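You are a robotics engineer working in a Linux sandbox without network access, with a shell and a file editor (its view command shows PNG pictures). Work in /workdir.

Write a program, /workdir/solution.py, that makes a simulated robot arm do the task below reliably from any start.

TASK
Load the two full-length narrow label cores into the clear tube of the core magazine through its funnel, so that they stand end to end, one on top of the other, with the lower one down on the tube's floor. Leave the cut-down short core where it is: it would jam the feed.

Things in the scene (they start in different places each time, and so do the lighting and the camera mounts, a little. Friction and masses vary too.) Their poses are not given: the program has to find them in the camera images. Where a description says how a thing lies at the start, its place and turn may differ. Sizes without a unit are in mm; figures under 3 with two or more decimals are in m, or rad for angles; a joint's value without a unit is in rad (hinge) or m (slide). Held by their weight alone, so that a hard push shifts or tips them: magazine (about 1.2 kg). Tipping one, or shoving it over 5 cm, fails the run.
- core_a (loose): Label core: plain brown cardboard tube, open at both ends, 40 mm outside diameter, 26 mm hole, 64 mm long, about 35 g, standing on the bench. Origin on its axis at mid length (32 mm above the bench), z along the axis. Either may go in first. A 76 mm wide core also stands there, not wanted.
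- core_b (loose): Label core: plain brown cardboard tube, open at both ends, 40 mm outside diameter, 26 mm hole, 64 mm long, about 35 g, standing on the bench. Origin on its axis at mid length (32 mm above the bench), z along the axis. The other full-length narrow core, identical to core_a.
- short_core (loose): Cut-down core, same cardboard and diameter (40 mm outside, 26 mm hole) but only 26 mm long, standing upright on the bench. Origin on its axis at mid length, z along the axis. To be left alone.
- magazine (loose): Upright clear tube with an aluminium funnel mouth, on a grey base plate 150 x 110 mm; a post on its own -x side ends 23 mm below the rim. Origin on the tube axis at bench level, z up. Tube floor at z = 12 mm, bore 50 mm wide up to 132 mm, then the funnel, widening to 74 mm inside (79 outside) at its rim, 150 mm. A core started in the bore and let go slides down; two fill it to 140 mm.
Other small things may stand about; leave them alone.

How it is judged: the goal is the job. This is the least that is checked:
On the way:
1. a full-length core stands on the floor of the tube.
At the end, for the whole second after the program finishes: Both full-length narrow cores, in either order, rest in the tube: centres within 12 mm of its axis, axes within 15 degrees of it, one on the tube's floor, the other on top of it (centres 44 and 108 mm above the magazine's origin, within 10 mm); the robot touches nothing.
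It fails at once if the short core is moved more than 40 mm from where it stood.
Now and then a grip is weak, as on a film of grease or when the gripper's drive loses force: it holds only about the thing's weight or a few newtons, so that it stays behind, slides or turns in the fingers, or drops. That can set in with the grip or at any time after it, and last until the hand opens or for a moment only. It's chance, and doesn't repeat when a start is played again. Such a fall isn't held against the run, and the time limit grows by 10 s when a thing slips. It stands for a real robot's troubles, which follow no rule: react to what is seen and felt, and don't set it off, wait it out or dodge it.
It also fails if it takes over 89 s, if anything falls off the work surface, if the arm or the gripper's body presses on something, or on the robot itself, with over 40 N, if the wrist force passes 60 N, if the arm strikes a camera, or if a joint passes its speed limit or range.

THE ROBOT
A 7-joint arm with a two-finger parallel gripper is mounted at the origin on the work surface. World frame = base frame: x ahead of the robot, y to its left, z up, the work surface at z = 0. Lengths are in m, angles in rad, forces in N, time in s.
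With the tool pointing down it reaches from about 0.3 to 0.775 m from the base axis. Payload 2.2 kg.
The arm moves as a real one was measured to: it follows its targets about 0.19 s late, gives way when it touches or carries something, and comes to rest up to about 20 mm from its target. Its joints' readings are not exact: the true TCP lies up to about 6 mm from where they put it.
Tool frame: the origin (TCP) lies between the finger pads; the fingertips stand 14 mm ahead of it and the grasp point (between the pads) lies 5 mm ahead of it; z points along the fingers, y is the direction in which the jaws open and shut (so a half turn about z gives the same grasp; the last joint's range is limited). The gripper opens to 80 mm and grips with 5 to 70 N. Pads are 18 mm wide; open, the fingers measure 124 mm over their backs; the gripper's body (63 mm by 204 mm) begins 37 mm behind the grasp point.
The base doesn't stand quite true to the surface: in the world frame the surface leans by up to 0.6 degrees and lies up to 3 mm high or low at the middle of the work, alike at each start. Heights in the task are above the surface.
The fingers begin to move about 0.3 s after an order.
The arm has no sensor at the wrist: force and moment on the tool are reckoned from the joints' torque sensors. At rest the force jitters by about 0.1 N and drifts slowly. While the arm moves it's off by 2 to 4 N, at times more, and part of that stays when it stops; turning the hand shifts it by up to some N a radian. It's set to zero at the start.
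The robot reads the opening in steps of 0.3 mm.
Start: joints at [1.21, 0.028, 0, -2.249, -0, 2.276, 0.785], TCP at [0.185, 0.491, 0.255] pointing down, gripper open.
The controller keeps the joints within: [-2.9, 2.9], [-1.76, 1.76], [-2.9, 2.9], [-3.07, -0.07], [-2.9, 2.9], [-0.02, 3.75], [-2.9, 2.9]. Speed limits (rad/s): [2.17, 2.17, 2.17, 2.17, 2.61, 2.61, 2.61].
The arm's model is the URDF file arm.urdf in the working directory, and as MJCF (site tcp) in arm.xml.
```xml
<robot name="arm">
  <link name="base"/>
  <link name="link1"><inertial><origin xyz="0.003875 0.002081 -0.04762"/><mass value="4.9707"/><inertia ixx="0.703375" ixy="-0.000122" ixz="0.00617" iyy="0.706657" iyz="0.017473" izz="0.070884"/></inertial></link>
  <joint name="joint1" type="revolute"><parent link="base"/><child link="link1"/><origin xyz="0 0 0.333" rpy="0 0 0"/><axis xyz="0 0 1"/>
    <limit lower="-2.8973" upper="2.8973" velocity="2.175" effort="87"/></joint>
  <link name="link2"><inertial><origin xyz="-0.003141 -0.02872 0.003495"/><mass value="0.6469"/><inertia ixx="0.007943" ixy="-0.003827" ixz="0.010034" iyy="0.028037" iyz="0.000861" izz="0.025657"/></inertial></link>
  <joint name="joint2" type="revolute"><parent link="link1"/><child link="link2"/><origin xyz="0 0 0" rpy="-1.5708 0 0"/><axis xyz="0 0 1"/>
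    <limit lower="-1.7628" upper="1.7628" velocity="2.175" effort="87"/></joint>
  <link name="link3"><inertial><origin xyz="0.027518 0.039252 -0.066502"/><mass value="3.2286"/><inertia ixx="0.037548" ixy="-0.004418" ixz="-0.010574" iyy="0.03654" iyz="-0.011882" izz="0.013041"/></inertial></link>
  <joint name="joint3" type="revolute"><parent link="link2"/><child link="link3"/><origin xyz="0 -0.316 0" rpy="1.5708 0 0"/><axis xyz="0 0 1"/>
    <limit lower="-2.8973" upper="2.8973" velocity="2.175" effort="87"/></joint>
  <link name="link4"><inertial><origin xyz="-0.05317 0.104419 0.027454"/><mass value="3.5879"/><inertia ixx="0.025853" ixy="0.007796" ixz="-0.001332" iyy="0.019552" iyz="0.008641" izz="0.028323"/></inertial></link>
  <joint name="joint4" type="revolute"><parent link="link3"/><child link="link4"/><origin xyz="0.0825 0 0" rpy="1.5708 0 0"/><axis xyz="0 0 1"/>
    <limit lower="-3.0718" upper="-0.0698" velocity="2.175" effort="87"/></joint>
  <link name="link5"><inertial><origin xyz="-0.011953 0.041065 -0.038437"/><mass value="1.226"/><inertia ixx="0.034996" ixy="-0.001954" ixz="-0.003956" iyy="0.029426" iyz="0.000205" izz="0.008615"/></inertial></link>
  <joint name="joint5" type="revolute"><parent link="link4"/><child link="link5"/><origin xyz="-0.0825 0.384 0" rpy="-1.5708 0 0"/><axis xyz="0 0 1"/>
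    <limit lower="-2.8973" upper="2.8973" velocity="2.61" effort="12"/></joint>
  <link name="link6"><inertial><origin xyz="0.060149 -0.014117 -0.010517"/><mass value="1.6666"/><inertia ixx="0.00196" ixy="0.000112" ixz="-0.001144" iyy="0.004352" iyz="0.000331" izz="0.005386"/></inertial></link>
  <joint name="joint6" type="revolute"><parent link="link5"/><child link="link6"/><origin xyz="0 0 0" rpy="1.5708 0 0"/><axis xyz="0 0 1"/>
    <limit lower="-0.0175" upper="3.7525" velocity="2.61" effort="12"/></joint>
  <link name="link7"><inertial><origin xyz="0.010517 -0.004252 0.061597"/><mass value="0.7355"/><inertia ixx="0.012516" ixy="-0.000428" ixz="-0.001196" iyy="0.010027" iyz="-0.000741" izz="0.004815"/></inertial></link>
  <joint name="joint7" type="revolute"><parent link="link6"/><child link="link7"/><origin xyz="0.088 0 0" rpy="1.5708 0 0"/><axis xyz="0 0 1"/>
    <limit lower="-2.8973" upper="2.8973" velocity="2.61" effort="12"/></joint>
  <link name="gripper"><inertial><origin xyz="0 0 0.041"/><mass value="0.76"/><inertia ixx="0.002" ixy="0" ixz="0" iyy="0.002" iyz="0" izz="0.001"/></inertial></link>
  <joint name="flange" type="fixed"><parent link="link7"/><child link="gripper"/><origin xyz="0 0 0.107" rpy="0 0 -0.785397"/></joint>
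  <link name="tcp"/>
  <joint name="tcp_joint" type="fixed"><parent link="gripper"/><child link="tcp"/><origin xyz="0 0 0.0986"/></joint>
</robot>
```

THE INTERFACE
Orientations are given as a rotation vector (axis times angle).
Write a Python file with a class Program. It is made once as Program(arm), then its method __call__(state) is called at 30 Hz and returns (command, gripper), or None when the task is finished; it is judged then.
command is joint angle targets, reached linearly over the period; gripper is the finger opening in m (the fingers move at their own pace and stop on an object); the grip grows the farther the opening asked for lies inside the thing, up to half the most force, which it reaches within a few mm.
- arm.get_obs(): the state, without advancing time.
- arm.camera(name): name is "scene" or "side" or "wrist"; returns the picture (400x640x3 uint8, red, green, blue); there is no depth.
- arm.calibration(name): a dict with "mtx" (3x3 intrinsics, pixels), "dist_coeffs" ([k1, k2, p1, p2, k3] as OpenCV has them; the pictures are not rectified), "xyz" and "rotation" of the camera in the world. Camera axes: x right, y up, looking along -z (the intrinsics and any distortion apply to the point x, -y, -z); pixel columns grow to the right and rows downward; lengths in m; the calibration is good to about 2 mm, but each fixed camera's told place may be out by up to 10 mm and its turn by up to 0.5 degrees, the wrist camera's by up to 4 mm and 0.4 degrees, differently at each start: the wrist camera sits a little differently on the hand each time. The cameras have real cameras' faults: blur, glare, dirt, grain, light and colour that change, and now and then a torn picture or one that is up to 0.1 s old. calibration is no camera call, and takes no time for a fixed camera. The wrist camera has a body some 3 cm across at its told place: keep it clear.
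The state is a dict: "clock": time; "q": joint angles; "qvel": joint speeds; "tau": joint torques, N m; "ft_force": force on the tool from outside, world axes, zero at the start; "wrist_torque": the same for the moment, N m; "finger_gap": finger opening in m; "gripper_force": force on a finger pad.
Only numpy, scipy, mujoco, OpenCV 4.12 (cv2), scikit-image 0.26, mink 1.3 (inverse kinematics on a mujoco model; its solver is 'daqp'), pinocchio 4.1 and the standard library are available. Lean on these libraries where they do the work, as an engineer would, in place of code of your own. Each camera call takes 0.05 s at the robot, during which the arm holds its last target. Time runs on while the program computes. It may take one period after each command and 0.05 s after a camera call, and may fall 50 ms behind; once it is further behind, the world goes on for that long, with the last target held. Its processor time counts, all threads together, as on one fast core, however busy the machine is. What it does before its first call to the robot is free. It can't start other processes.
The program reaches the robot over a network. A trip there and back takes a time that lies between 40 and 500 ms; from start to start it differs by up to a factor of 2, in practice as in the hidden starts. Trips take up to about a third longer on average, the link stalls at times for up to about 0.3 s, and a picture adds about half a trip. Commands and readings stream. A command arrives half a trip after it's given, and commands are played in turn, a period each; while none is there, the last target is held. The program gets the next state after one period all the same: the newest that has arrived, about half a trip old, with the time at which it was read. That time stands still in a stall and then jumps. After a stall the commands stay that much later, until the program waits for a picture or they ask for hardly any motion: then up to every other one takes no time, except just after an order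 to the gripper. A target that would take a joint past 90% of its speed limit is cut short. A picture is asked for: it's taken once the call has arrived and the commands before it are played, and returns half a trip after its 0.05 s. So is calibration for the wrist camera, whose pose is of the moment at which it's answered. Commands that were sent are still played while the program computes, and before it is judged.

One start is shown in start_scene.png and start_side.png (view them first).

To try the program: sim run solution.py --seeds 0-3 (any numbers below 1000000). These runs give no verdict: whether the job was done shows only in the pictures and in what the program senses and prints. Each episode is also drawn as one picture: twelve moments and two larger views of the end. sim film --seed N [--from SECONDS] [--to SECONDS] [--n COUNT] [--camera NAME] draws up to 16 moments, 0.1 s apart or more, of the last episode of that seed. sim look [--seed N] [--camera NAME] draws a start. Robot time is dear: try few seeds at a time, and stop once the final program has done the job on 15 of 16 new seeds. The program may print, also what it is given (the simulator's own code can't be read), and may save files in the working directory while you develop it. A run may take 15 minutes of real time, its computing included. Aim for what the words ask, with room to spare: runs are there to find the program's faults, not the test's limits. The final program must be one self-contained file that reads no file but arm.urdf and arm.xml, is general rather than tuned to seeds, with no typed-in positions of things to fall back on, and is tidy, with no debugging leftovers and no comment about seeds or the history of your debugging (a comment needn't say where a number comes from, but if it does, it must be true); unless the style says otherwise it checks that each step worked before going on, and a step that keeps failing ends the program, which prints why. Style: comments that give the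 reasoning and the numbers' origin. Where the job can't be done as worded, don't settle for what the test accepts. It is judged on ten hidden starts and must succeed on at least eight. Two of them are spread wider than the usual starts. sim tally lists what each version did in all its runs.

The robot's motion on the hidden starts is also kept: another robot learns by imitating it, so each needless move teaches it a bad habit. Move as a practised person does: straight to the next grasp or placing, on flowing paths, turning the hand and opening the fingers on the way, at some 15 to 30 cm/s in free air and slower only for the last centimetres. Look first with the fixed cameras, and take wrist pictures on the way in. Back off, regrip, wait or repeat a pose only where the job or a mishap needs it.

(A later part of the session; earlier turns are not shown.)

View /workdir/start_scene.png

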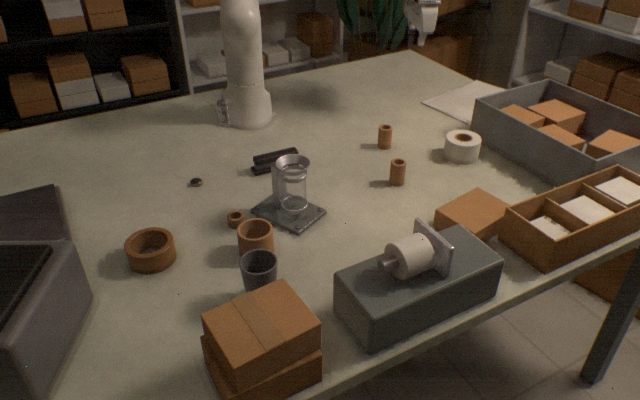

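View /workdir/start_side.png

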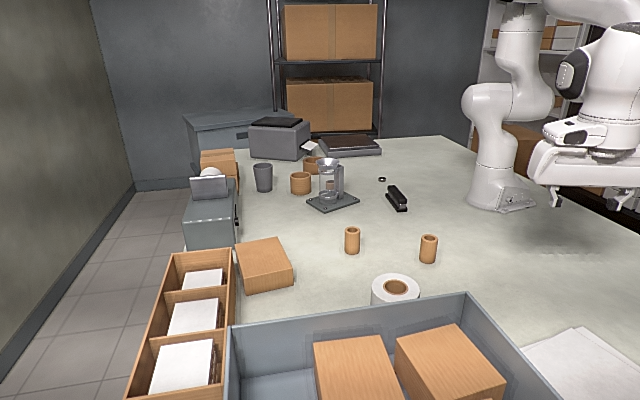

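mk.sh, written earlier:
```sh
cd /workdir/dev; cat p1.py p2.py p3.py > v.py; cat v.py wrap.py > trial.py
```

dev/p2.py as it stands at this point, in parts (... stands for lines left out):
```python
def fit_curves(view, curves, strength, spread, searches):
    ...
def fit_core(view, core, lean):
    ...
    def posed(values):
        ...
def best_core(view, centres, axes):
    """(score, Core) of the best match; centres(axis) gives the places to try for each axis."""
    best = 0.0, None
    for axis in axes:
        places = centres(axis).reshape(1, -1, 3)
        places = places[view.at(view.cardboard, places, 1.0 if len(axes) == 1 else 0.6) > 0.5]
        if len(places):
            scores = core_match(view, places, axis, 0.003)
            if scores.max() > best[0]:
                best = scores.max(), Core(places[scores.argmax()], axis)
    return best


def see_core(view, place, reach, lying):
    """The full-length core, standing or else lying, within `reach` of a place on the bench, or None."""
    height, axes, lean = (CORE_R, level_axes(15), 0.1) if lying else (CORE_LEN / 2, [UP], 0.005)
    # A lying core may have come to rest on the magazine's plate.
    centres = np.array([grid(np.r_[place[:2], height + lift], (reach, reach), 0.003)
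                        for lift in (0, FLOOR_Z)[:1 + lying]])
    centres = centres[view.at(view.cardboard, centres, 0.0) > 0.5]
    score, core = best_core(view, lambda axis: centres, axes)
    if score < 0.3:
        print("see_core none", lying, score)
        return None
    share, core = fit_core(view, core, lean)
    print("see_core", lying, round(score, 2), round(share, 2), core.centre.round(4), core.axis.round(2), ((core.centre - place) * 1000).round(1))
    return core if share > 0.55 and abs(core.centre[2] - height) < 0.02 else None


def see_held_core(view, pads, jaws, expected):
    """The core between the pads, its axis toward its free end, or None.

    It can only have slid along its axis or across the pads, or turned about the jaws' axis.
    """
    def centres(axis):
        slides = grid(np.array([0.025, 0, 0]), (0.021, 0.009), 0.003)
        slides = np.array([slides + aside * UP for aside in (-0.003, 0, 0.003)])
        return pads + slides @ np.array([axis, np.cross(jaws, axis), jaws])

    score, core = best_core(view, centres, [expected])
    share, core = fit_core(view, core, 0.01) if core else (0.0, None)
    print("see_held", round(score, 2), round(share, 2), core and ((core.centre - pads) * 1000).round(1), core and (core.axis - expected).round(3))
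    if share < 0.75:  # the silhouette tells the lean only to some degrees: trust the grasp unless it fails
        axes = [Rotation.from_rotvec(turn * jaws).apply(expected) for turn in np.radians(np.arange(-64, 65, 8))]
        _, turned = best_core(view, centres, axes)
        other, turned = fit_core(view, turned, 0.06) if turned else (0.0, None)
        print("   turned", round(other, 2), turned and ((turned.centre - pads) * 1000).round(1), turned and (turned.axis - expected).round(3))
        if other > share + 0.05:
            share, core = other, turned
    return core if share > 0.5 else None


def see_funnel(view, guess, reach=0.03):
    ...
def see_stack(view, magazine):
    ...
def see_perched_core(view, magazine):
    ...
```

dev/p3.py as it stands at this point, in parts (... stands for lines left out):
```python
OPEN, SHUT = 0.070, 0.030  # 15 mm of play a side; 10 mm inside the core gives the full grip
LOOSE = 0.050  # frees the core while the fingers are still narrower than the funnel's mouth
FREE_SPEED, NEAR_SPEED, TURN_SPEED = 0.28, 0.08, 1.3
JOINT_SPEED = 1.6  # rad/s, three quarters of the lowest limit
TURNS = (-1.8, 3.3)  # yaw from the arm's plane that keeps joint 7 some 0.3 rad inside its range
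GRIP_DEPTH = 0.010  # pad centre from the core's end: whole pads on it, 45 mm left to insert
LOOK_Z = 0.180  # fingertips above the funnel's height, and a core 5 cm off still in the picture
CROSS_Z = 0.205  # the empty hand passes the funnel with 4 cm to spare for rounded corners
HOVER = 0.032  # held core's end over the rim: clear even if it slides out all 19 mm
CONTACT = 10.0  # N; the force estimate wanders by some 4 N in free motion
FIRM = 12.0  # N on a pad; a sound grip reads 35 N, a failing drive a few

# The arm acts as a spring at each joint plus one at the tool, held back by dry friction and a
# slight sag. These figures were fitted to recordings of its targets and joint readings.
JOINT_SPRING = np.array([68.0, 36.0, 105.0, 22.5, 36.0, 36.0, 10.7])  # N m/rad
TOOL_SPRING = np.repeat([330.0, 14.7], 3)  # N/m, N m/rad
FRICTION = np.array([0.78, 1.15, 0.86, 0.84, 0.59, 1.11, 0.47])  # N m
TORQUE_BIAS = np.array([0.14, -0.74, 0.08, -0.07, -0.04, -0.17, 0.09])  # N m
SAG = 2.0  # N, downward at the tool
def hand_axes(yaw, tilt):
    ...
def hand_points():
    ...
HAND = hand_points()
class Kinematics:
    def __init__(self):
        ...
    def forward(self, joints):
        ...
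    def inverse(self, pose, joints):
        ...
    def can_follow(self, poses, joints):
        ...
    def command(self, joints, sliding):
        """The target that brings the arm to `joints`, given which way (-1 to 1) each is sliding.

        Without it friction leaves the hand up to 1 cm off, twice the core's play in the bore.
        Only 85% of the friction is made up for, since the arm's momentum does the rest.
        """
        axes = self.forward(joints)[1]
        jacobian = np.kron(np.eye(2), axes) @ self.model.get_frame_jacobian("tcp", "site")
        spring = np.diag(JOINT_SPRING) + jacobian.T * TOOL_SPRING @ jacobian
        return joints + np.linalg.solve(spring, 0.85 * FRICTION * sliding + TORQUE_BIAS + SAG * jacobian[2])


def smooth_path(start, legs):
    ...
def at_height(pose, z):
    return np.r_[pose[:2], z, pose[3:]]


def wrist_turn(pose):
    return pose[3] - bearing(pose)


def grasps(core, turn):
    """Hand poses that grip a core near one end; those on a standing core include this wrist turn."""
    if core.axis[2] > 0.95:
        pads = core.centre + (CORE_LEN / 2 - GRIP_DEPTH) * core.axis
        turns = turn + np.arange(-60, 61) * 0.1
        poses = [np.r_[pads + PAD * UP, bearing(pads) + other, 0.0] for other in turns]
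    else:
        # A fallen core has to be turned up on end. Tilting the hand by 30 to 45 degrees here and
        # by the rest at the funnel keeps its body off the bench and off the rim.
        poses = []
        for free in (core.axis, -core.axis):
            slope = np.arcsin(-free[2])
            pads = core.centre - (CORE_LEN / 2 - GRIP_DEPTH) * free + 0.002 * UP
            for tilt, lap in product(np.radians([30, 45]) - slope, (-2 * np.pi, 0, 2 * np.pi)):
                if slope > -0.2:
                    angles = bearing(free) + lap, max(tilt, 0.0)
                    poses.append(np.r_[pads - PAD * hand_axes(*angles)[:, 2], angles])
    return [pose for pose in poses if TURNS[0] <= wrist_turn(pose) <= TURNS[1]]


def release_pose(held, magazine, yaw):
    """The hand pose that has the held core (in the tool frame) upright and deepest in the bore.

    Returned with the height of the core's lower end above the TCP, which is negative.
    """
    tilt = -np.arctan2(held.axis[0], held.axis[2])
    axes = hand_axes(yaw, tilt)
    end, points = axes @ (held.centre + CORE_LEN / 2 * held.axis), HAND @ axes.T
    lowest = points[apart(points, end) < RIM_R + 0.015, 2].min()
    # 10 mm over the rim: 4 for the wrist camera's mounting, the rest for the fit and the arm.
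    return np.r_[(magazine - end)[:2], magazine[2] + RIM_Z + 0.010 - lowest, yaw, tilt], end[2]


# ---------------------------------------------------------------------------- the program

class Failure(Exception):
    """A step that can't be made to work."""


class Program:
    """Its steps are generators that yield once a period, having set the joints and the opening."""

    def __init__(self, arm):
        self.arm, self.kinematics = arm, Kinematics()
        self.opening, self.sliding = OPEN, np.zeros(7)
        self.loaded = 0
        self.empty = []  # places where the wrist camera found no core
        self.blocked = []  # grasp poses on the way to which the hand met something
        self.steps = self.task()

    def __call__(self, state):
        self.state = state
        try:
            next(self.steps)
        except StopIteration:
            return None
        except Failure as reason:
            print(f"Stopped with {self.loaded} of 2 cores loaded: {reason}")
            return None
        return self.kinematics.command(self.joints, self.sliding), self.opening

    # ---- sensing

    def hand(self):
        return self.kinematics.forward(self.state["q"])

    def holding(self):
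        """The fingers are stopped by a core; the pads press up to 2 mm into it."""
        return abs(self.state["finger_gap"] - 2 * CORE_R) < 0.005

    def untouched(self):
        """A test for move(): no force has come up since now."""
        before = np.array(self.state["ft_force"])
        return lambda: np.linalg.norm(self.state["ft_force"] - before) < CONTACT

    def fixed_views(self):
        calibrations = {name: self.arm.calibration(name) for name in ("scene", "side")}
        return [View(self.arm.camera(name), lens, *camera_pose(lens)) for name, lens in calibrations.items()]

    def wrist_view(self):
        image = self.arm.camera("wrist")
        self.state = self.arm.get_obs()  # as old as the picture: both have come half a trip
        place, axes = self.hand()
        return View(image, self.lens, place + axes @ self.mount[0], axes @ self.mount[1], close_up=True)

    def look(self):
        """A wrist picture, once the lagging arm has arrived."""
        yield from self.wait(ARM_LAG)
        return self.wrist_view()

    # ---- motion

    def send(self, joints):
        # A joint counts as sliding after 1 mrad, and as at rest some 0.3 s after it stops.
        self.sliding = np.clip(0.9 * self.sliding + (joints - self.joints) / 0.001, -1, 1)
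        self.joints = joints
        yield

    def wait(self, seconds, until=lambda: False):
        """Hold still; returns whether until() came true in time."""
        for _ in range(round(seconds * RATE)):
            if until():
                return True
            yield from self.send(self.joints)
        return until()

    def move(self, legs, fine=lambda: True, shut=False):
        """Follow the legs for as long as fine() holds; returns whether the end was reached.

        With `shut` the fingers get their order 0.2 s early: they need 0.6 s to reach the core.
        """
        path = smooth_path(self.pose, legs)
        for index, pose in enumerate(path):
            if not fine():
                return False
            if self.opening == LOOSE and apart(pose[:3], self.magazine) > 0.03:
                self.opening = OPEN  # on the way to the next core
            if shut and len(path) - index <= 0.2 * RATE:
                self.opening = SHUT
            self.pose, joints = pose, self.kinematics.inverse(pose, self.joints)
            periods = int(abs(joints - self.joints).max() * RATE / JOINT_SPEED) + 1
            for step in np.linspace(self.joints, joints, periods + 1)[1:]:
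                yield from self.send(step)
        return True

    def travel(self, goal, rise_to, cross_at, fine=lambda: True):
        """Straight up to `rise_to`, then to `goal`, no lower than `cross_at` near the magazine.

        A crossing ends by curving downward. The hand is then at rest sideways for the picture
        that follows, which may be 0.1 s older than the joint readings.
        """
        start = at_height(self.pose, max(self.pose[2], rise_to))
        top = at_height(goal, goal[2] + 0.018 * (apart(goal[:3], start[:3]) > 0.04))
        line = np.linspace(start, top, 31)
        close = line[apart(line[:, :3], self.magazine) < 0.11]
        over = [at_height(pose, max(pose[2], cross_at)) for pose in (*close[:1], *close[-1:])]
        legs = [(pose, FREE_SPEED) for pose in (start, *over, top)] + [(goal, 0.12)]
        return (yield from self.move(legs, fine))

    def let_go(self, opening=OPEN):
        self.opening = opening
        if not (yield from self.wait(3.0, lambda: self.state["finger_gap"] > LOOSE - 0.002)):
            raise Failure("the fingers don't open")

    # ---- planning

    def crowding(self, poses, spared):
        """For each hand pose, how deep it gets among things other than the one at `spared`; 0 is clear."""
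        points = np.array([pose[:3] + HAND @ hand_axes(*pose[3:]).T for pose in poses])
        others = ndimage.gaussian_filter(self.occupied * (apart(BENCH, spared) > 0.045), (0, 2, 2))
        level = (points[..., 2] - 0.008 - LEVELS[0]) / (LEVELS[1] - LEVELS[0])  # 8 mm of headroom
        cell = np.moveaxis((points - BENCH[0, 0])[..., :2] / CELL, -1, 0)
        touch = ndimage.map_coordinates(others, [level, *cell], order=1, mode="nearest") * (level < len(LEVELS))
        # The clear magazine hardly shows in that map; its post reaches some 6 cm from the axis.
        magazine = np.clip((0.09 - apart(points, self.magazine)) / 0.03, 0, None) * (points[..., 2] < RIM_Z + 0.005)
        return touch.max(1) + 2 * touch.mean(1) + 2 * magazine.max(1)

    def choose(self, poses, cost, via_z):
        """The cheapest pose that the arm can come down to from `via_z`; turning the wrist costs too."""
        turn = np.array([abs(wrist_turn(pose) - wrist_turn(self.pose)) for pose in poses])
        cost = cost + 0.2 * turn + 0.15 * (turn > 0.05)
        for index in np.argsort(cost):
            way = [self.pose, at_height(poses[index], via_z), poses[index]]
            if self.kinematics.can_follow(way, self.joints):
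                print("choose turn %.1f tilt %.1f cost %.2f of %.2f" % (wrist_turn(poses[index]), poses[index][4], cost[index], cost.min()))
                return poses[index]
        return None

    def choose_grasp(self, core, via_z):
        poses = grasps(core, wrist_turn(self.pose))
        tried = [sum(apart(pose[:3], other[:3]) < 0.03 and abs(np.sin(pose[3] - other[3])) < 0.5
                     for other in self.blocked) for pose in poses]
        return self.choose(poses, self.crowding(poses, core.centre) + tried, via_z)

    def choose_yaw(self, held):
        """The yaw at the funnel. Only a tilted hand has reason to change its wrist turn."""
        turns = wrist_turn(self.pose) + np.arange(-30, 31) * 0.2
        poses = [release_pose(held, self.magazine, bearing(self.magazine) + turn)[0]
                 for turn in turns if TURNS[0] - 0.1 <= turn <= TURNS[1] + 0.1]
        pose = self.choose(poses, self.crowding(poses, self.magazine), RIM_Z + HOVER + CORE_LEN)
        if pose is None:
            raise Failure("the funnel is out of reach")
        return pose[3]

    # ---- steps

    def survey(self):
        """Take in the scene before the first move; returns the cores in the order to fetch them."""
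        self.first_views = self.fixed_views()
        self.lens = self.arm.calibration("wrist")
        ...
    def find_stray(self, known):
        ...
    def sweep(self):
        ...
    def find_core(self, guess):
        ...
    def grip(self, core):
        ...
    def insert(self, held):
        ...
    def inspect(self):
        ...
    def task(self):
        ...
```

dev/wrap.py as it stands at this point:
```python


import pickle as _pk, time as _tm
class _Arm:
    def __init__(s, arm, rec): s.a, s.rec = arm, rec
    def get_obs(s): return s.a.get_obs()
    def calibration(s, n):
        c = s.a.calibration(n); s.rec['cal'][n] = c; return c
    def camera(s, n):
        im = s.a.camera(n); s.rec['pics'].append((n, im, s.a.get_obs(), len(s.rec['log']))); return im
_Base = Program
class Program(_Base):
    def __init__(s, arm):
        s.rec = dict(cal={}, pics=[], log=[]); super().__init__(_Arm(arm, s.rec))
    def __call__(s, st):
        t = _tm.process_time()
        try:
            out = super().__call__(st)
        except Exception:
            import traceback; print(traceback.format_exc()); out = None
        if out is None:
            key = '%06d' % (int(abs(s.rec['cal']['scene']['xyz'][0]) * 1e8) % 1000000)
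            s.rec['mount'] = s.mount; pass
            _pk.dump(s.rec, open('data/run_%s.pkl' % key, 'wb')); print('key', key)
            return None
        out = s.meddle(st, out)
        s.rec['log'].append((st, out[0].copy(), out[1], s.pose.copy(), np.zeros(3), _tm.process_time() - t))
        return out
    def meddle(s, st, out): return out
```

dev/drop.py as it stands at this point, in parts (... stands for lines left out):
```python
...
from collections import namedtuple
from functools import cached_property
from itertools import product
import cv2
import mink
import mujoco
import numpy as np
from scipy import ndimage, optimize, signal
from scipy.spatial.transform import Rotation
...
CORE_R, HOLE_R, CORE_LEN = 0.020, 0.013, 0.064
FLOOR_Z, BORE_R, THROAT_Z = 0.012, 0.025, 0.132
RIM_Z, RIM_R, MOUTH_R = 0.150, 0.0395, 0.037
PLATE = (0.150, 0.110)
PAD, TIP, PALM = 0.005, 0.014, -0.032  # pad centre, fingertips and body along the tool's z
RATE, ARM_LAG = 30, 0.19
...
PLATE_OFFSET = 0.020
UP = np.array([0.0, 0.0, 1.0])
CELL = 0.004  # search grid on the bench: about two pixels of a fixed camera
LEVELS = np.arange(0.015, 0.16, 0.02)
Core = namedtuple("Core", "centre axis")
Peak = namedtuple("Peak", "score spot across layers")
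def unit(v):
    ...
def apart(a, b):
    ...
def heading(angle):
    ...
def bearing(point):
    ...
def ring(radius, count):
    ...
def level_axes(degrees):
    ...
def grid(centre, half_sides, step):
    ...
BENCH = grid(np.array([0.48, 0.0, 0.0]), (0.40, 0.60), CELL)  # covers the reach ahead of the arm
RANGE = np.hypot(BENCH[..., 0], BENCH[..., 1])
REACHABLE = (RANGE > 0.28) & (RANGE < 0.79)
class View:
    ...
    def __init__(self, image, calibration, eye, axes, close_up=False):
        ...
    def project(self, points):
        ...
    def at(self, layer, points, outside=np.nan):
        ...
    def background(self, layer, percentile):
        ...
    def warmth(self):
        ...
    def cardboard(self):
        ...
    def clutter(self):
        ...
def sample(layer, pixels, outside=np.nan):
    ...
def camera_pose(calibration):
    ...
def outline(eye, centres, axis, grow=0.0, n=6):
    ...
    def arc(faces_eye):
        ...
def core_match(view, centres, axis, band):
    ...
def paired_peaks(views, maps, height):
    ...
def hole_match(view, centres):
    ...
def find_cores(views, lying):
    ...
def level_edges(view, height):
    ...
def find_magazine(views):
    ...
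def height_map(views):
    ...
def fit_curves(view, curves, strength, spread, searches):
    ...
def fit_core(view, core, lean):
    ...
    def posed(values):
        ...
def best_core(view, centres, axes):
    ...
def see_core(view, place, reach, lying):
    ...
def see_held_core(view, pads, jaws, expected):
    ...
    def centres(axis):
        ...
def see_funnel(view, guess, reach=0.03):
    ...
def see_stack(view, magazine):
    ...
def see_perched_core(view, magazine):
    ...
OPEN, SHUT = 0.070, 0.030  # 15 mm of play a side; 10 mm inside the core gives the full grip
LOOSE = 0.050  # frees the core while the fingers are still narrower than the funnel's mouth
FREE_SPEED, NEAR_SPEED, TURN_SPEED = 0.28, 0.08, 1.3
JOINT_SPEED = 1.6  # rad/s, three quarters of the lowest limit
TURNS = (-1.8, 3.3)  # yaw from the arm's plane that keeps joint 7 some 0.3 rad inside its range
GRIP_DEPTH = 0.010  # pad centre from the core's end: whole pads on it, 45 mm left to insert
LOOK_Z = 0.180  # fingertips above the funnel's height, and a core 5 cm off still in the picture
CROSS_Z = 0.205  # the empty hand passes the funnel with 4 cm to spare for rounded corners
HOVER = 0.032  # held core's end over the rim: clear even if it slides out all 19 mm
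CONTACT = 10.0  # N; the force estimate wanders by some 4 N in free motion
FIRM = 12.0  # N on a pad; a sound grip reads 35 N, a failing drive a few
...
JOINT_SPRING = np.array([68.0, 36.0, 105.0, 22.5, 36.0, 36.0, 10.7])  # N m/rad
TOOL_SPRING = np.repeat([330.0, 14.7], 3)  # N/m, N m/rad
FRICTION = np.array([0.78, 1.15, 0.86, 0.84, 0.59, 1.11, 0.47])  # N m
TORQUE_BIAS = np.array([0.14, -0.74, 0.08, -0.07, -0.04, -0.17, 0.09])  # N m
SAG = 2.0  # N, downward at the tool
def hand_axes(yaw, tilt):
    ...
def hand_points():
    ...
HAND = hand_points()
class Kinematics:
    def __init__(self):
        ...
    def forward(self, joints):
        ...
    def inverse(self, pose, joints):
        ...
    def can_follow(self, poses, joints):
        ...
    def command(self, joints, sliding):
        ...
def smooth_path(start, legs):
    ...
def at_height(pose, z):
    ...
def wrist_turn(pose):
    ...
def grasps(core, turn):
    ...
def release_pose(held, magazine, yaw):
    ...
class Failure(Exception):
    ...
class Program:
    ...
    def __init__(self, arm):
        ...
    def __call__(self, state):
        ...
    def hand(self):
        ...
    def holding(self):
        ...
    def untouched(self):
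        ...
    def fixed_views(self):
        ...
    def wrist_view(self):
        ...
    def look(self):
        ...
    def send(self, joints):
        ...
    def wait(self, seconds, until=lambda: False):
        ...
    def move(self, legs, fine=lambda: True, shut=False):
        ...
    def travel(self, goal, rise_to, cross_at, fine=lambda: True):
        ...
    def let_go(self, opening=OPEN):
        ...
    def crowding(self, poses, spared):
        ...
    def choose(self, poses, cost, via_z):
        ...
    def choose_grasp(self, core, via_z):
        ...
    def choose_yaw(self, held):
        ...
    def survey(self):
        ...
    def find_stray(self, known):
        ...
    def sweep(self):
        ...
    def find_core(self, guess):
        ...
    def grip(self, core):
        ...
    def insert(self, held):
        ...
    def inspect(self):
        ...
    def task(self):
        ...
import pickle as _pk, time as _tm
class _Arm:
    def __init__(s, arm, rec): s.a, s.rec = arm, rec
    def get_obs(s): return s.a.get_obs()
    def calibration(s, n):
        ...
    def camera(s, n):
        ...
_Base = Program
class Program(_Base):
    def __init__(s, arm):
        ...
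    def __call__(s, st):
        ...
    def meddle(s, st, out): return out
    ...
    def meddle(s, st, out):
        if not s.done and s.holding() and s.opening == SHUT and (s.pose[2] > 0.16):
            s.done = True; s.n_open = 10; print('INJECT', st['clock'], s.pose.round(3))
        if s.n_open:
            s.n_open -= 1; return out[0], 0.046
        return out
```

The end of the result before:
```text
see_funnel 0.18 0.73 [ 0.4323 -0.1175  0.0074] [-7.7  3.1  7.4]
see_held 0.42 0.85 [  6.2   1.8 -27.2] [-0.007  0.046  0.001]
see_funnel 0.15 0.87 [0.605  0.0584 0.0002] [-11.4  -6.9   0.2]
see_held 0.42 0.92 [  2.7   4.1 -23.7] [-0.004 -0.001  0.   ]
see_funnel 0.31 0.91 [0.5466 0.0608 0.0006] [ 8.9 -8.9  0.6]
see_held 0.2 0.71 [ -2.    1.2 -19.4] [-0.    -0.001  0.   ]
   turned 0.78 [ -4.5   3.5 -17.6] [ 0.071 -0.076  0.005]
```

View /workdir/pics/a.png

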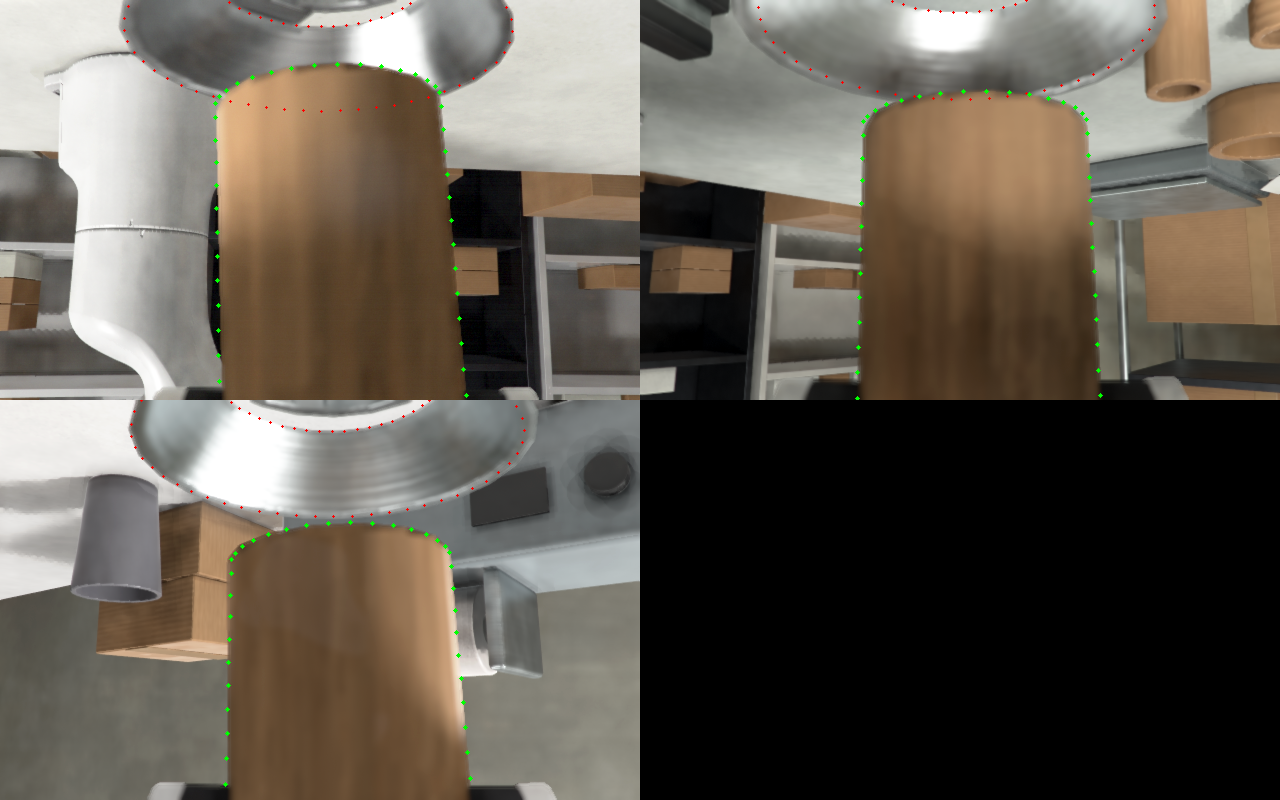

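```bash
cd /workdir/dev; python - <<'E'
import re
def rep(a,b):
    global s
    assert a in s,a
    s=s.replace(a,b)
s=open('p2.py').read()
s=re.sub(r'\n *print\(.*','',s)
rep("""        if other > share + 0.05:""","""        if other > share and turned.axis @ expected < np.cos(0.12):""")
rep("""    score, core = best_core(view, centres, [expected])
""","""    _, core = best_core(view, centres, [expected])
""")
rep("""        places = places[view.at(view.cardboard, places, 1.0 if len(axes) == 1 else 0.6) > 0.5]
""","""        places = places[view.at(view.cardboard, places, 1.0) > 0.5]
""")
open('p2.py','w').write(s)
s=open('p3.py').read()
a=s.index('    # ---- steps'); s=s[:a]
s=re.sub(r'\n *print\("choose.*','',s)
rep("""        Only 85% of the friction is made up for, since the arm's momentum does the rest.""","""        Three quarters of the friction is made up for; the arm's momentum does the rest.""")
rep("0.85 * FRICTION","0.75 * FRICTION")
rep("""        # A joint counts as sliding after 1 mrad, and as at rest some 0.3 s after it stops.
        self.sliding = np.clip(0.9 * self.sliding +""","""        # Friction swings round within 1 mrad of a reversal, and stays as it was when a joint stops.
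        self.sliding = np.clip(self.sliding +""")
rep("""        return abs(self.state["finger_gap"] - 2 * CORE_R) < 0.005""","""        return abs(self.state["finger_gap"] - 2 * CORE_R) < 0.0035""")
rep('''        """A test for move(): no force has come up since now."""
        before = np.array(self.state["ft_force"])
        return lambda: np.linalg.norm(self.state["ft_force"] - before) < CONTACT
''','''        """A test for move(): no force has come up since now."""
        before = self.force
        return lambda: np.linalg.norm(self.force - before) < CONTACT
''')
rep("""        self.state = state
        try:""","""        self.state = state
        self.force = (self.force + state["ft_force"]) / 2  # smoothed, so that a mere tap doesn't count
        try:""")
rep("""        self.opening, self.sliding = OPEN, np.zeros(7)
        self.loaded = 0
""","""        self.opening, self.sliding, self.force = OPEN, np.zeros(7), np.zeros(3)
        self.loaded = 0
        self.queue = []  # cores to fetch, as far as their places are known
        self.perched = None  # a core seen caught in the funnel
""")
rep("""    def let_go(self, opening=OPEN):
        self.opening = opening
""","""    def let_go(self):
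        self.opening = max(self.opening, LOOSE)
""")
rep("CONTACT = 10.0","CONTACT = 9.0")
a=s.index('def grasps('); b=s.index('def release_pose')
s=s[:a]+'''def grasps(core, turn):
    """Ways to grip a core near one end, as (hand pose, drawback); `turn` is the present wrist turn."""
    options = []
    if standing(core):
        pads = core.centre + (CORE_LEN / 2 - GRIP_DEPTH) * core.axis
        options = [(np.r_[pads + PAD * UP, bearing(pads) + turn + 0.1 * step, 0.0], 0.0) for step in range(-60, 61)]
    else:
        # A fallen core has to be turned up on end. Tilting the hand by 45 degrees here and the
        # other way at the funnel keeps its body off the bench and off the rim; 30 degrees here
        # clears more clutter. Jaws set a little askew will swing the light core into line.
        for free in (core.axis, -core.axis):
            slope = np.arcsin(-free[2])
            pads = core.centre - (CORE_LEN / 2 - GRIP_DEPTH - 0.003) * free + 0.002 * UP
            for tilt, skew, lap in product(np.radians([45, 30]), (0, -0.3, 0.3), (-2 * np.pi, 0, 2 * np.pi)):
                angles = bearing(free) + skew + lap, max(tilt - slope, 0.0)
                if slope > -0.2:  # of a leaning core, only the upper end is gripped
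                    options.append((np.r_[pads - PAD * hand_axes(*angles)[:, 2], angles], abs(skew) - tilt / 2))
    return [(pose, drawback) for pose, drawback in options if TURNS[0] <= wrist_turn(pose) <= TURNS[1]]


'''+s[b:]
rep('''        poses = grasps(core, wrist_turn(self.pose))
''','''        poses, drawbacks = zip(*grasps(core, wrist_turn(self.pose)))
''')
rep("+ tried, via_z)","+ tried + drawbacks, via_z)")
s+='''    # ---- finding the cores

    def survey(self):
        """Take in the scene before the first move, and queue the two likeliest cores."""
        self.first_views = self.fixed_views()
        self.lens = self.arm.calibration("wrist")
        (place, axes), (eye, eye_axes) = self.hand(), camera_pose(self.lens)
        self.mount = (eye - place) @ axes, axes.T @ eye_axes
        self.joints = np.array(self.state["q"])
        self.pose = np.r_[place, bearing(axes[:, 0]), 0.0]
        self.occupied = height_map(self.first_views)
        # The magazine scores 1.3 to 2, look-alikes up to 1.25; the wrist camera has the last word.
        self.look_alikes = [spot * [1, 1, 0] for score, spot, _ in find_magazine(self.first_views) if score > 0.7]
        if not self.look_alikes:
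            raise Failure("the magazine is nowhere to be seen")
        self.magazine, self.confirmed = self.look_alikes.pop(0), False
        found = [(score, core) for score, core in find_cores(self.first_views, lying=False)
                 if apart(core.centre, self.magazine) > 0.06][:2]
        # Shortest route first, but a doubtful core last: look-alikes score below 0.4.
        found.sort(key=lambda item: (item[0] < 0.4, apart(item[1].centre, place) - apart(item[1].centre, self.magazine)))
        self.queue = [core for _, core in found]

    def find_stray(self):
        """Look with the fixed cameras for a core that is neither queued nor loaded, or return None."""
        views = self.fixed_views()
        tube = self.magazine + np.array([ring(RIM_R, 12) + z * UP for z in (FLOOR_Z, RIM_Z)])
        for view in views:
            cv2.fillConvexPoly(view.cardboard, cv2.convexHull(view.project(tube).reshape(-1, 2).astype(np.int32)), 0)
        options = []
        for score, core in find_cores(views, lying=True):
            # Cardboard where there was none at the start is what marks a fallen core.
            new = max(view.at(view.cardboard - first.cardboard, outline(view.eye, *core, grow=-0.008), 0.0).clip(0).mean()
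                      for view, first in zip(views, self.first_views))
            ruled_out = [other.centre for other in self.queue] + [self.magazine] + (self.empty if new < 0.3 else [])
            if all(apart(core.centre, place) > 0.04 for place in ruled_out):
                options.append((score * (0.5 + 2 * new), core))
        score, core = max(options, key=lambda option: option[0], default=(0.0, None))
        return core if score > 0.4 else None

    def sweep(self):
        """Search the bench from above for a core that neither fixed camera sees."""
        for angle in sorted(np.radians([-36, 0, 36]), reverse=bearing(self.pose) > 0):
            place = 0.56 * heading(angle)  # from 0.45 m up the picture spans half a metre
            yield from self.travel(np.r_[place + 0.07 * heading(angle) + 0.42 * UP, angle, 0.0], CROSS_Z, CROSS_Z)
            view = yield from self.look()
            for lying in (False, True):
                core = see_core(view, place, 0.3, lying, self.magazine)
                if core:
                    return core
        raise Failure("no other full-length core is to be seen")

    def next_core(self):
        """Bring the hand over the next core; returns it as the wrist camera sees it, or None."""
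        if self.perched:
            return self.perched
        guess = self.queue.pop(0) if self.queue else self.find_stray() or (yield from self.sweep())
        grasp = self.choose_grasp(guess, LOOK_Z)
        if grasp is not None:
            yield from self.travel(np.r_[guess.centre[:2], LOOK_Z, grasp[3], 0.0], LOOK_Z, CROSS_Z)
            fallen = not standing(guess)
            for _ in range(2):  # a picture may be torn
                view = yield from self.look()
                for reach, lying in product((0.05, 0.12), (fallen, not fallen)):
                    core = see_core(view, guess.centre, reach, lying, self.magazine)
                    if core:
                        self.queue = [other for other in self.queue if apart(other.centre, core.centre) > 0.035]
                        return core
        self.empty.append(guess.centre)
        return None

    # ---- loading them

    def grip(self, core):
        """Go down on a core that the wrist camera has seen. Returns it in the tool frame, or None."""
        grasp = self.choose_grasp(core, self.pose[2])
        if grasp is None:
            raise Failure("a core is out of reach")
        self.opening = OPEN
        # A tilted hand comes low among the other things, so it feels its way for longer.
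        slow = 0.012 if standing(core) else 0.06
        legs = [(at_height(grasp, grasp[2] + 0.06), 0.22), (at_height(grasp, grasp[2] + slow), 0.18), (grasp, NEAR_SPEED)]
        if np.linalg.norm((grasp - self.pose)[3:]) > 0.3 or apart(grasp[:3], self.pose[:3]) > 0.05:
            legs.insert(0, (at_height(grasp, self.pose[2]), FREE_SPEED))  # a wide swing is made up high
        if ((yield from self.move(legs, self.untouched(), shut=True))
                and (yield from self.wait(1.2, lambda: self.hand()[0][2] < grasp[2] + 0.006))):
            for _ in range(2):
                self.opening = SHUT
                yield from self.wait(2.5, lambda: self.state["finger_gap"] < 2 * CORE_R + 0.002)
                firm = yield from self.wait(0.6, lambda: self.state["gripper_force"] > FIRM)
                if not self.holding():
                    break
                if firm:
                    place, axes = self.hand()
                    axis = unit(core.axis @ axes * [1, 0, 1])  # the jaws centre and square it
                    return Core((core.centre - place) @ axes * [1, 0, 1], axis * np.sign(axis[0] + axis[2]))
                print("The grip feels weak; gripping again.")
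                yield from self.let_go()
        else:
            self.blocked.append(grasp)
        print("The grasp failed; looking again.")
        yield from self.let_go()
        return None

    def insert(self, held):
        """Carry the held core to the funnel, start it in the bore and let go.

        Returns False if it left the fingers on the way.
        """
        yaw, unseen = self.choose_yaw(held), 0
        for _ in range(6):
            release, end = release_pose(held, self.magazine, yaw)
            cross_at = self.magazine[2] + RIM_Z + HOVER - end
            tilted = abs(release[4]) > 0.5  # the camera then needs to be lower to see the funnel
            # Rising until its end is 12 cm up takes the core over the other things on the bench.
            if not (yield from self.travel(at_height(release, cross_at - 0.018 * tilted), 0.12 - end, cross_at, self.holding)):
                return False
            view = yield from self.look()
            if not self.holding():
                return False
            place, axes = self.hand()
            core = see_held_core(view, place + PAD * axes[:, 2], axes[:, 1], axes @ held.axis)
            funnel = see_funnel(view, self.magazine, 0.06 if unseen else 0.03)
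            if core:
                held = Core((core.centre - place) @ axes, core.axis @ axes)
            if funnel is not None:
                self.magazine, self.confirmed = funnel, True
            if funnel is None or core is None:
                # After a second poor picture, go by what is known: the funnel forgives 17 mm.
                unseen += 1
                if unseen < 2:
                    continue
                if not self.confirmed and not tilted:
                    if not self.look_alikes:
                        raise Failure("the funnel isn't where the fixed cameras saw it")
                    self.magazine, unseen = self.look_alikes.pop(0), 0
                    continue
            release, end = release_pose(held, self.magazine, yaw)
            if abs(release[4] - self.pose[4]) > 0.2:  # it has turned in the fingers: right it up here
                yaw = self.choose_yaw(held)
            elif (yield from self.lower(release, end)):
                yield from self.let_go()
                return True
            if not self.holding():
                return False
        raise Failure("the core can't be started in the bore")

    def lower(self, release, end):
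        """Line the held core up over the rim and lower it; returns whether it is in the bore."""
        untouched, base = self.untouched(), self.magazine[2]
        legs = [(at_height(release, base + RIM_Z + 0.008 - end), 0.12), (release, NEAR_SPEED)]
        if not (yield from self.move(legs, lambda: untouched() and self.holding())):
            return False
        # Having come this far down without force, its end can be nowhere else.
        deep = max(base + THROAT_Z - 0.002 - end, release[2] + 0.004)
        return (yield from self.wait(1.5, lambda: self.hand()[0][2] < deep)) and untouched()

    def inspect(self):
        """Look into the funnel from above: count the cores in the tube, or note one caught on top."""
        yaw = wrist_turn(self.pose) + bearing(self.magazine)
        yield from self.travel(np.r_[self.magazine + 0.245 * UP, yaw, 0.0], 0.22, 0.22)
        for _ in range(2):
            view = yield from self.look()
            funnel = see_funnel(view, self.magazine)
            if funnel is not None:
                self.magazine, self.confirmed = funnel, True
            count = see_stack(view, self.magazine)
            self.perched = see_perched_core(view, self.magazine) if count <= self.loaded else None
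            if count > self.loaded or self.perched:
                self.loaded = max(count, self.loaded)
                return

    def trace(self, core, fell_near_funnel):
        """Find out what became of a core that left the hand and wasn't seen to arrive in the tube."""
        before = self.loaded
        if fell_near_funnel:
            yield from self.inspect()
            if self.loaded > before or self.perched:
                return
        stray = self.find_stray()
        if stray:
            # A standing core within the hand's length of it would be in the way: that one goes first.
            crowded = any(apart(other.centre, stray.centre) < 0.16 for other in self.queue)
            self.queue.insert(len(self.queue) if crowded else 0, stray)
        elif not fell_near_funnel:
            yield from self.inspect()

    def load(self, core):
        held = yield from self.grip(core)
        if held is None:
            if self.perched:
                yield from self.inspect()
            else:
                self.queue.insert(0, core)
            return
        self.perched = None
        self.occupied *= apart(BENCH, core.centre) > 0.045
        if (yield from self.insert(held)):
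            # The first core shows from where it was let go; the second only from higher up.
            if self.loaded == 0 and see_stack(self.wrist_view(), self.magazine) == 1:
                self.loaded = 1
            else:
                yield from self.trace(fell_near_funnel=True)
            return
        print("The core slipped from the fingers; looking for it.")
        lost_at = self.hand()[0]
        yield from self.let_go()
        if apart(lost_at, core.centre) < 0.03 and lost_at[2] < 0.14:  # it stayed behind, or fell only a little
            self.queue.insert(0, core)
        else:
            yield from self.trace(fell_near_funnel=apart(lost_at, self.magazine) < 0.08)

    def task(self):
        self.survey()
        for _ in range(9):  # two loads and seven mishaps; more wouldn't fit in the time allowed
            core = yield from self.next_core()
            if core:
                yield from self.load(core)
            if self.loaded == 2:
                return
        raise Failure("too many attempts failed")
'''
rep("def trace(self, core, fell","def trace(self, fell")
open('p3.py','w').write(s)
s=open('p2.py').read()
rep('''def see_core(view, place, reach, lying):
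    """The full-length core, standing or else lying, within `reach` of a place on the bench, or None."""''','''def see_core(view, place, reach, lying, magazine):
    """A full-length core, standing or else lying, within `reach` of a place on the bench, or None."""''')
rep("""    centres = centres[view.at(view.cardboard, centres, 0.0) > 0.5]
""","""    centres = centres[(view.at(view.cardboard, centres, 0.0) > 0.5) & (apart(centres, magazine) > 0.04)]
    centres = centres[::1 + len(centres) // 2500]  # a large box in view mustn't take seconds
    if not len(centres):
        return None
""")
open('p2.py','w').write(s)
s=open('p1.py').read()
rep("def ring(",'''def standing(core):
    return core.axis[2] > 0.95


def ring(''')
open('p1.py','w').write(s)
w=open('wrap.py').read()
w=w.replace("_Base = Program","""def _spy(name):
    f = globals()[name]
    def g(*a, **k):
        r = f(*a, **k)
        if name == 'fit_core': print('   fit_core %.2f' % r[0], r[1].centre.round(3), r[1].axis.round(2))
        elif name == 'best_core': print('   best %.2f' % r[0], end='')
        elif name == 'fit_curves':
            if len(r[0]) == 3: print('   rim share %.2f' % r[1], end='')
        elif name in ('find_cores', 'find_magazine'): print(name, [(round(x[0], 2), np.round(x[1][0] if name == 'find_cores' else x[1], 3).tolist()) for x in r[:3]])
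        else: print('  ', name, np.round(r, 4) if isinstance(r, np.ndarray) else r)
        return r
    globals()[name] = g
for _n in ('fit_core', 'best_core', 'fit_curves', 'see_funnel', 'see_stack', 'find_cores', 'find_magazine'): _spy(_n)
_Base = Program""")
w=w.replace("    def meddle(","""    def choose(s, *a):
        r = super().choose(*a); print('t=%.1f choose' % s.state['clock'], None if r is None else r.round(3)); return r
    def lower(s, release, end):
        r = yield from super().lower(release, end); print('t=%.1f lowered' % s.state['clock'], r, ((s.hand()[0] - release[:3]) * 1000).round(1)); return r
    def meddle(""")
open('wrap.py','w').write(w)
E
sh mk.sh "s.pose[2] > 0.065"; cp drop.py drop_lift.py; sh mk.sh "apart(s.pose[:3], s.magazine) < 0.10"; cp drop.py drop_near.py; sh mk.sh "s.pose[2] > 0.16"; cd ..; sim run dev/drop_lift.py --seeds 16; sim run dev/drop_near.py --seeds 17-18;  sim run dev/drop.py --seeds 11
```

```text
seed 16: ran (26.02 s, 0.52 s of it while the program computed)
  peaks (forces smoothed over 0.04 s; joint_speed as a share of its limit): {'wrist_N': 1.82, 'joint_speed': 0.36}
  printed:
    find_magazine [(1.58, [0.586, 0.011, 0.075]), (0.65, [0.416, -0.6, 0.075]), (0.54, [0.784, -0.06, 0.075])]
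    find_cores [(0.98, [0.44, 0.128, 0.032]), (0.97, [0.551, -0.14, 0.032]), (0.25, [0.637, -0.261, 0.032])]
    t=0.0 choose [0.44  0.128 0.059 0.283 0.   ]
       best 1.00   fit_core 1.00 [0.431 0.124 0.031] [0. 0. 1.]
    t=3.7 choose [0.431 0.124 0.058 0.281 0.   ]
    t=5.6 choose [ 0.585  0.011  0.174  0.019 -0.002]
    INJECT 5.75 [0.431 0.124 0.068 0.281 0.   ]
    The core slipped from the fingers; looking for it.
    t=7.1 choose [0.431 0.124 0.058 0.289 0.   ]
       best 1.00   fit_core 1.00 [0.434 0.122 0.031] [0. 0. 1.]
    t=8.3 choose [0.434 0.122 0.058 0.282 0.   ]
    t=10.3 choose [ 0.586  0.011  0.174  0.027 -0.002]
       best 0.57   fit_core 1.00 [0.583 0.01  0.215] [-0.01 -0.   -1.  ]
       rim share 0.99   see_funnel [0.5757 0.0077 0.001 ]
    t=14.0 lowered True [-1.4  0.6  7.7]
       see_stack 1
    t=14.9 choose [ 0.551 -0.14   0.059 -1.133  0.   ]
       best 1.00   fit_core 1.00 [ 0.536 -0.147  0.032] [0. 0. 1.]
    t=17.2 choose [ 0.536 -0.147  0.059 -1.152  0.   ]
    t=19.1 choose [ 0.576  0.008  0.175 -0.871 -0.001]
       best 0.44   fit_core 1.00 [0.571 0.011 0.217] [-0.01  0.   -1.  ]
       rim share 0.97   see_funnel [0.5771 0.0081 0.0012]
    t=22.6 lowered True [-2.   1.7  7.6]
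       rim share 1.00   see_funnel [5.767e-01 8.200e-03 5.000e-04]
       see_stack 2
    key 656844
seed 16 drawn, picture: /workdir/pics/film_42_16.png
1 run
seed 17: stopped at 46.28 s: the arm or the gripper's body pressed on something with over 40 N (arm wrist1 on wide_core_c0) (46.28 s, 0.96 s of it while the program computed)
  peaks (forces smoothed over 0.04 s; joint_speed as a share of its limit): {'wrist_N': 19.38, 'joint_speed': 0.58}
  printed:
    find_magazine [(1.54, [0.433, 0.083, 0.075]), (0.64, [0.784, 0.096, 0.075]), (0.6, [0.28, 0.6, 0.075])]
    find_cores [(1.42, [0.562, 0.328, 0.032]), (1.34, [0.509, -0.238, 0.032]), (0.27, [0.464, -0.429, 0.032])]
    t=0.0 choose [0.562 0.328 0.059 2.428 0.   ]
       best 0.81   fit_core 1.00 [0.564 0.33  0.032] [-0.  0.  1.]
    t=3.6 choose [0.564 0.33  0.059 2.429 0.   ]
    t=5.5 choose [0.433 0.082 0.174 2.088 0.003]
    INJECT 6.7667 [4.780e-01 1.680e-01 2.400e-01 2.206e+00 2.000e-03]
    The core slipped from the fingers; looking for it.
       rim share 0.99   see_funnel [4.303e-01 8.420e-02 2.000e-04]
       see_stack 0
       best 0.00   rim share 1.00   see_funnel [0.4302 0.0842 0.    ]
       see_stack 0
       best 0.00find_cores [(1.69, [0.506, -0.239, 0.02]), (1.54, [0.543, 0.237, 0.02]), (1.37, [0.51, -0.237, 0.032])]
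    t=9.8 choose [0.56  0.251 0.026 3.54  0.785]
       best 0.79   fit_core 0.98 [0.543 0.234 0.02 ] [ 0.76  0.65 -0.03]
    t=13.0 choose [0.561 0.248 0.024 3.551 0.82 ]
    The grasp failed; looking again.
    t=15.8 choose [0.561 0.248 0.024 3.551 0.82 ]
       best 0.92   fit_core 1.00 [0.54  0.233 0.02 ] [ 0.76  0.65 -0.04]
    t=18.4 choose [0.558 0.247 0.025 3.549 0.821]
    The grasp failed; looking again.
    t=21.2 choose [0.524 0.219 0.027 0.707 0.488]
       best 1.00   fit_core 1.00 [0.546 0.238 0.018] [ 0.77  0.64 -0.  ]
    t=25.6 choose [0.529 0.225 0.024 0.399 0.523]
    The grasp failed; looking again.
    t=31.2 choose [0.529 0.225 0.024 0.399 0.523]
       best 1.00   fit_core 1.00 [0.548 0.236 0.017] [ 0.75  0.66 -0.01]
    t=33.5 choose [0.532 0.222 0.024 0.424 0.519]
    t=38.8 choose [ 0.44   0.086  0.175  0.222 -1.051]
       best 0.15   fit_core 0.33 [0.439 0.09  0.189] [ 0.01  0.   -1.  ]
       best 0.17   fit_core 0.60 [0.442 0.09  0.19 ] [ 0.54  0.18 -0.82]
       rim share 0.86   see_funnel [ 4.408e-01  7.820e-02 -1.000e-04]
    t=42.4 choose [ 0.45   0.074  0.194  0.204 -1.644]
       best 0.03   fit_core 0.00 [0.447 0.073 0.203] [-0.    0.05 -1.  ]
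       best 0.68   fit_core 0.84 [0.467 0.073 0.184] [ 0.82  0.21 -0.54]
       rim share 0.19   see_funnel None
seed 18: ran (34.27 s, 0.89 s of it while the program computed)
  peaks (forces smoothed over 0.04 s; joint_speed as a share of its limit): {'wrist_N': 2.11, 'joint_speed': 0.57}
  printed:
    find_magazine [(1.9, [0.634, 0.005, 0.075]), (1.0, [0.578, -0.158, 0.075]), (0.66, [0.592, -0.048, 0.075])]
    find_cores [(1.74, [0.393, 0.233, 0.032]), (0.97, [0.584, -0.128, 0.032]), (0.22, [0.527, -0.442, 0.032])]
    t=0.0 choose [0.393 0.233 0.059 0.536 0.   ]
       best 0.82   fit_core 1.00 [0.387 0.22  0.028] [-0.  0.  1.]
    t=3.4 choose [0.387 0.22  0.055 0.516 0.   ]
    t=5.3 choose [ 0.633  0.005  0.174  0.008 -0.003]
    INJECT 6.75 [ 0.559  0.07   0.241  0.162 -0.002]
    The core slipped from the fingers; looking for it.
       rim share 0.98   see_funnel [ 0.6252 -0.0079  0.0009]
       see_stack 0
       best 0.00   rim share 0.97   see_funnel [ 0.6259 -0.0075  0.0019]
       see_stack 0
       best 0.00find_cores [(2.0, [0.57, 0.127, 0.02]), (1.93, [0.573, 0.13, 0.032]), (0.93, [0.584, -0.128, 0.032])]
    t=9.8 choose [ 0.573  0.149  0.026 -1.445  0.785]
       best 0.16   best 0.58   fit_core 1.00 [0.571 0.117 0.033] [0. 0. 1.]
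    t=13.0 choose [0.571 0.117 0.06  1.538 0.   ]
    t=17.3 choose [ 6.260e-01 -8.000e-03  1.760e-01  1.323e+00 -1.000e-03]
       best 0.52   fit_core 1.00 [ 0.621 -0.009  0.218] [-0.01 -0.   -1.  ]
       rim share 0.94   see_funnel [ 0.6278 -0.0075  0.0024]
    t=20.9 lowered True [-1.2 -1.5  7.3]
       see_stack 1
    t=21.9 choose [ 0.584 -0.128  0.059 -1.68   0.   ]
       best 0.92   fit_core 1.00 [ 0.571 -0.134  0.033] [0. 0. 1.]
    t=25.4 choose [ 0.571 -0.134  0.06  -1.694  0.   ]
    t=27.3 choose [ 0.628 -0.008  0.176 -1.476  0.   ]
       best 0.35   fit_core 1.00 [ 0.621 -0.003  0.216] [-0.01  0.   -1.  ]
       rim share 0.95   see_funnel [ 0.6282 -0.0044  0.0021]
    t=30.9 lowered True [-2.1  1.4  8.5]
       rim share 0.98   see_funnel [ 0.6277 -0.004   0.0024]
       see_stack 2
    key 301897
seed 17 drawn, picture: /workdir/pics/film_44_17.png
seed 18 drawn, picture: /workdir/pics/film_44_18.png
2 run
seed 11: ran (45.54 s, 1.19 s of it while the program computed)
  peaks (forces smoothed over 0.04 s; joint_speed as a share of its limit): {'wrist_N': 12.63, 'joint_speed': 0.55}
  printed:
    find_magazine [(1.77, [0.434, -0.126, 0.075]), (0.98, [0.491, -0.079, 0.075]), (0.76, [0.308, 0.596, 0.075])]
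    find_cores [(1.34, [0.586, -0.253, 0.032]), (1.08, [0.54, -0.345, 0.032]), (0.32, [0.479, -0.458, 0.032])]
    t=0.0 choose [ 0.586 -0.253  0.059 -1.108  0.   ]
       best 0.97   fit_core 1.00 [ 0.579 -0.244  0.03 ] [0.01 0.   1.  ]
    t=5.2 choose [ 0.579 -0.244  0.057 -1.099  0.   ]
    t=7.1 choose [ 0.434 -0.126  0.174 -0.982 -0.   ]
    INJECT 7.65 [ 0.576 -0.241  0.162 -1.096 -0.   ]
    The core slipped from the fingers; looking for it.
    find_cores [(1.46, [0.54, -0.346, 0.02]), (1.41, [0.636, -0.236, 0.02]), (1.39, [0.544, -0.345, 0.032])]
    t=9.0 choose [ 0.54  -0.345  0.059 -1.259  0.   ]
       best 0.98   fit_core 1.00 [ 0.535 -0.338  0.032] [0.01 0.   1.  ]
    t=11.7 choose [ 0.535 -0.338  0.059 -1.255  0.   ]
    t=13.6 choose [ 0.434 -0.126  0.174 -0.973 -0.002]
       best 0.52   fit_core 1.00 [ 0.432 -0.125  0.218] [-0.01  0.   -1.  ]
       rim share 0.97   see_funnel [ 0.4252 -0.1129 -0.0031]
    t=17.4 lowered True [-2.3  0.8  8.3]
       see_stack 1
    t=18.4 choose [ 0.615 -0.236  0.026  0.     0.524]
       best 1.00   fit_core 1.00 [ 0.624 -0.233  0.019] [ 1.   -0.07  0.01]
    t=20.6 choose [ 0.603 -0.231  0.025 -0.07   0.535]
    t=23.9 choose [ 0.431 -0.113  0.172  0.037 -1.047]
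       best 0.42   fit_core 0.90 [ 0.428 -0.109  0.181] [ 0.01  0.06 -1.  ]
       rim share 0.73   see_funnel [ 0.4146 -0.1197  0.0006]
    t=30.4 lowered False [ 4.2  1.2 19.8]
       best 0.37   fit_core 0.92 [ 0.419 -0.121  0.195] [ 0.01  0.05 -1.  ]
       rim share 0.87   see_funnel [ 0.4197 -0.1183  0.0009]
    t=32.7 lowered False [ 0.8  0.1 19.1]
       best 0.39   fit_core 0.92 [ 0.424 -0.12   0.196] [ 0.01  0.05 -1.  ]
       rim share 0.90   see_funnel [ 0.4203 -0.1184  0.0012]
    t=36.6 lowered False [ 1.5  0.6 18.5]
       best 0.40   fit_core 0.92 [ 0.424 -0.121  0.196] [ 0.01  0.05 -1.  ]
       rim share 0.89   see_funnel [ 0.4207 -0.1183  0.0013]
    t=39.0 lowered False [ 0.7  0.6 18.4]
       best 0.40   fit_core 0.90 [ 0.424 -0.121  0.197] [ 0.01  0.05 -1.  ]
       rim share 0.91   see_funnel [ 0.4235 -0.1169  0.0015]
    t=41.5 lowered True [ 0.1 -0.4  8.8]
       rim share 1.00   see_funnel [ 0.4251 -0.1154 -0.0015]
       see_stack 2
    key 502347
seed 11 drawn, picture: /workdir/pics/film_45_11.png
1 run
```

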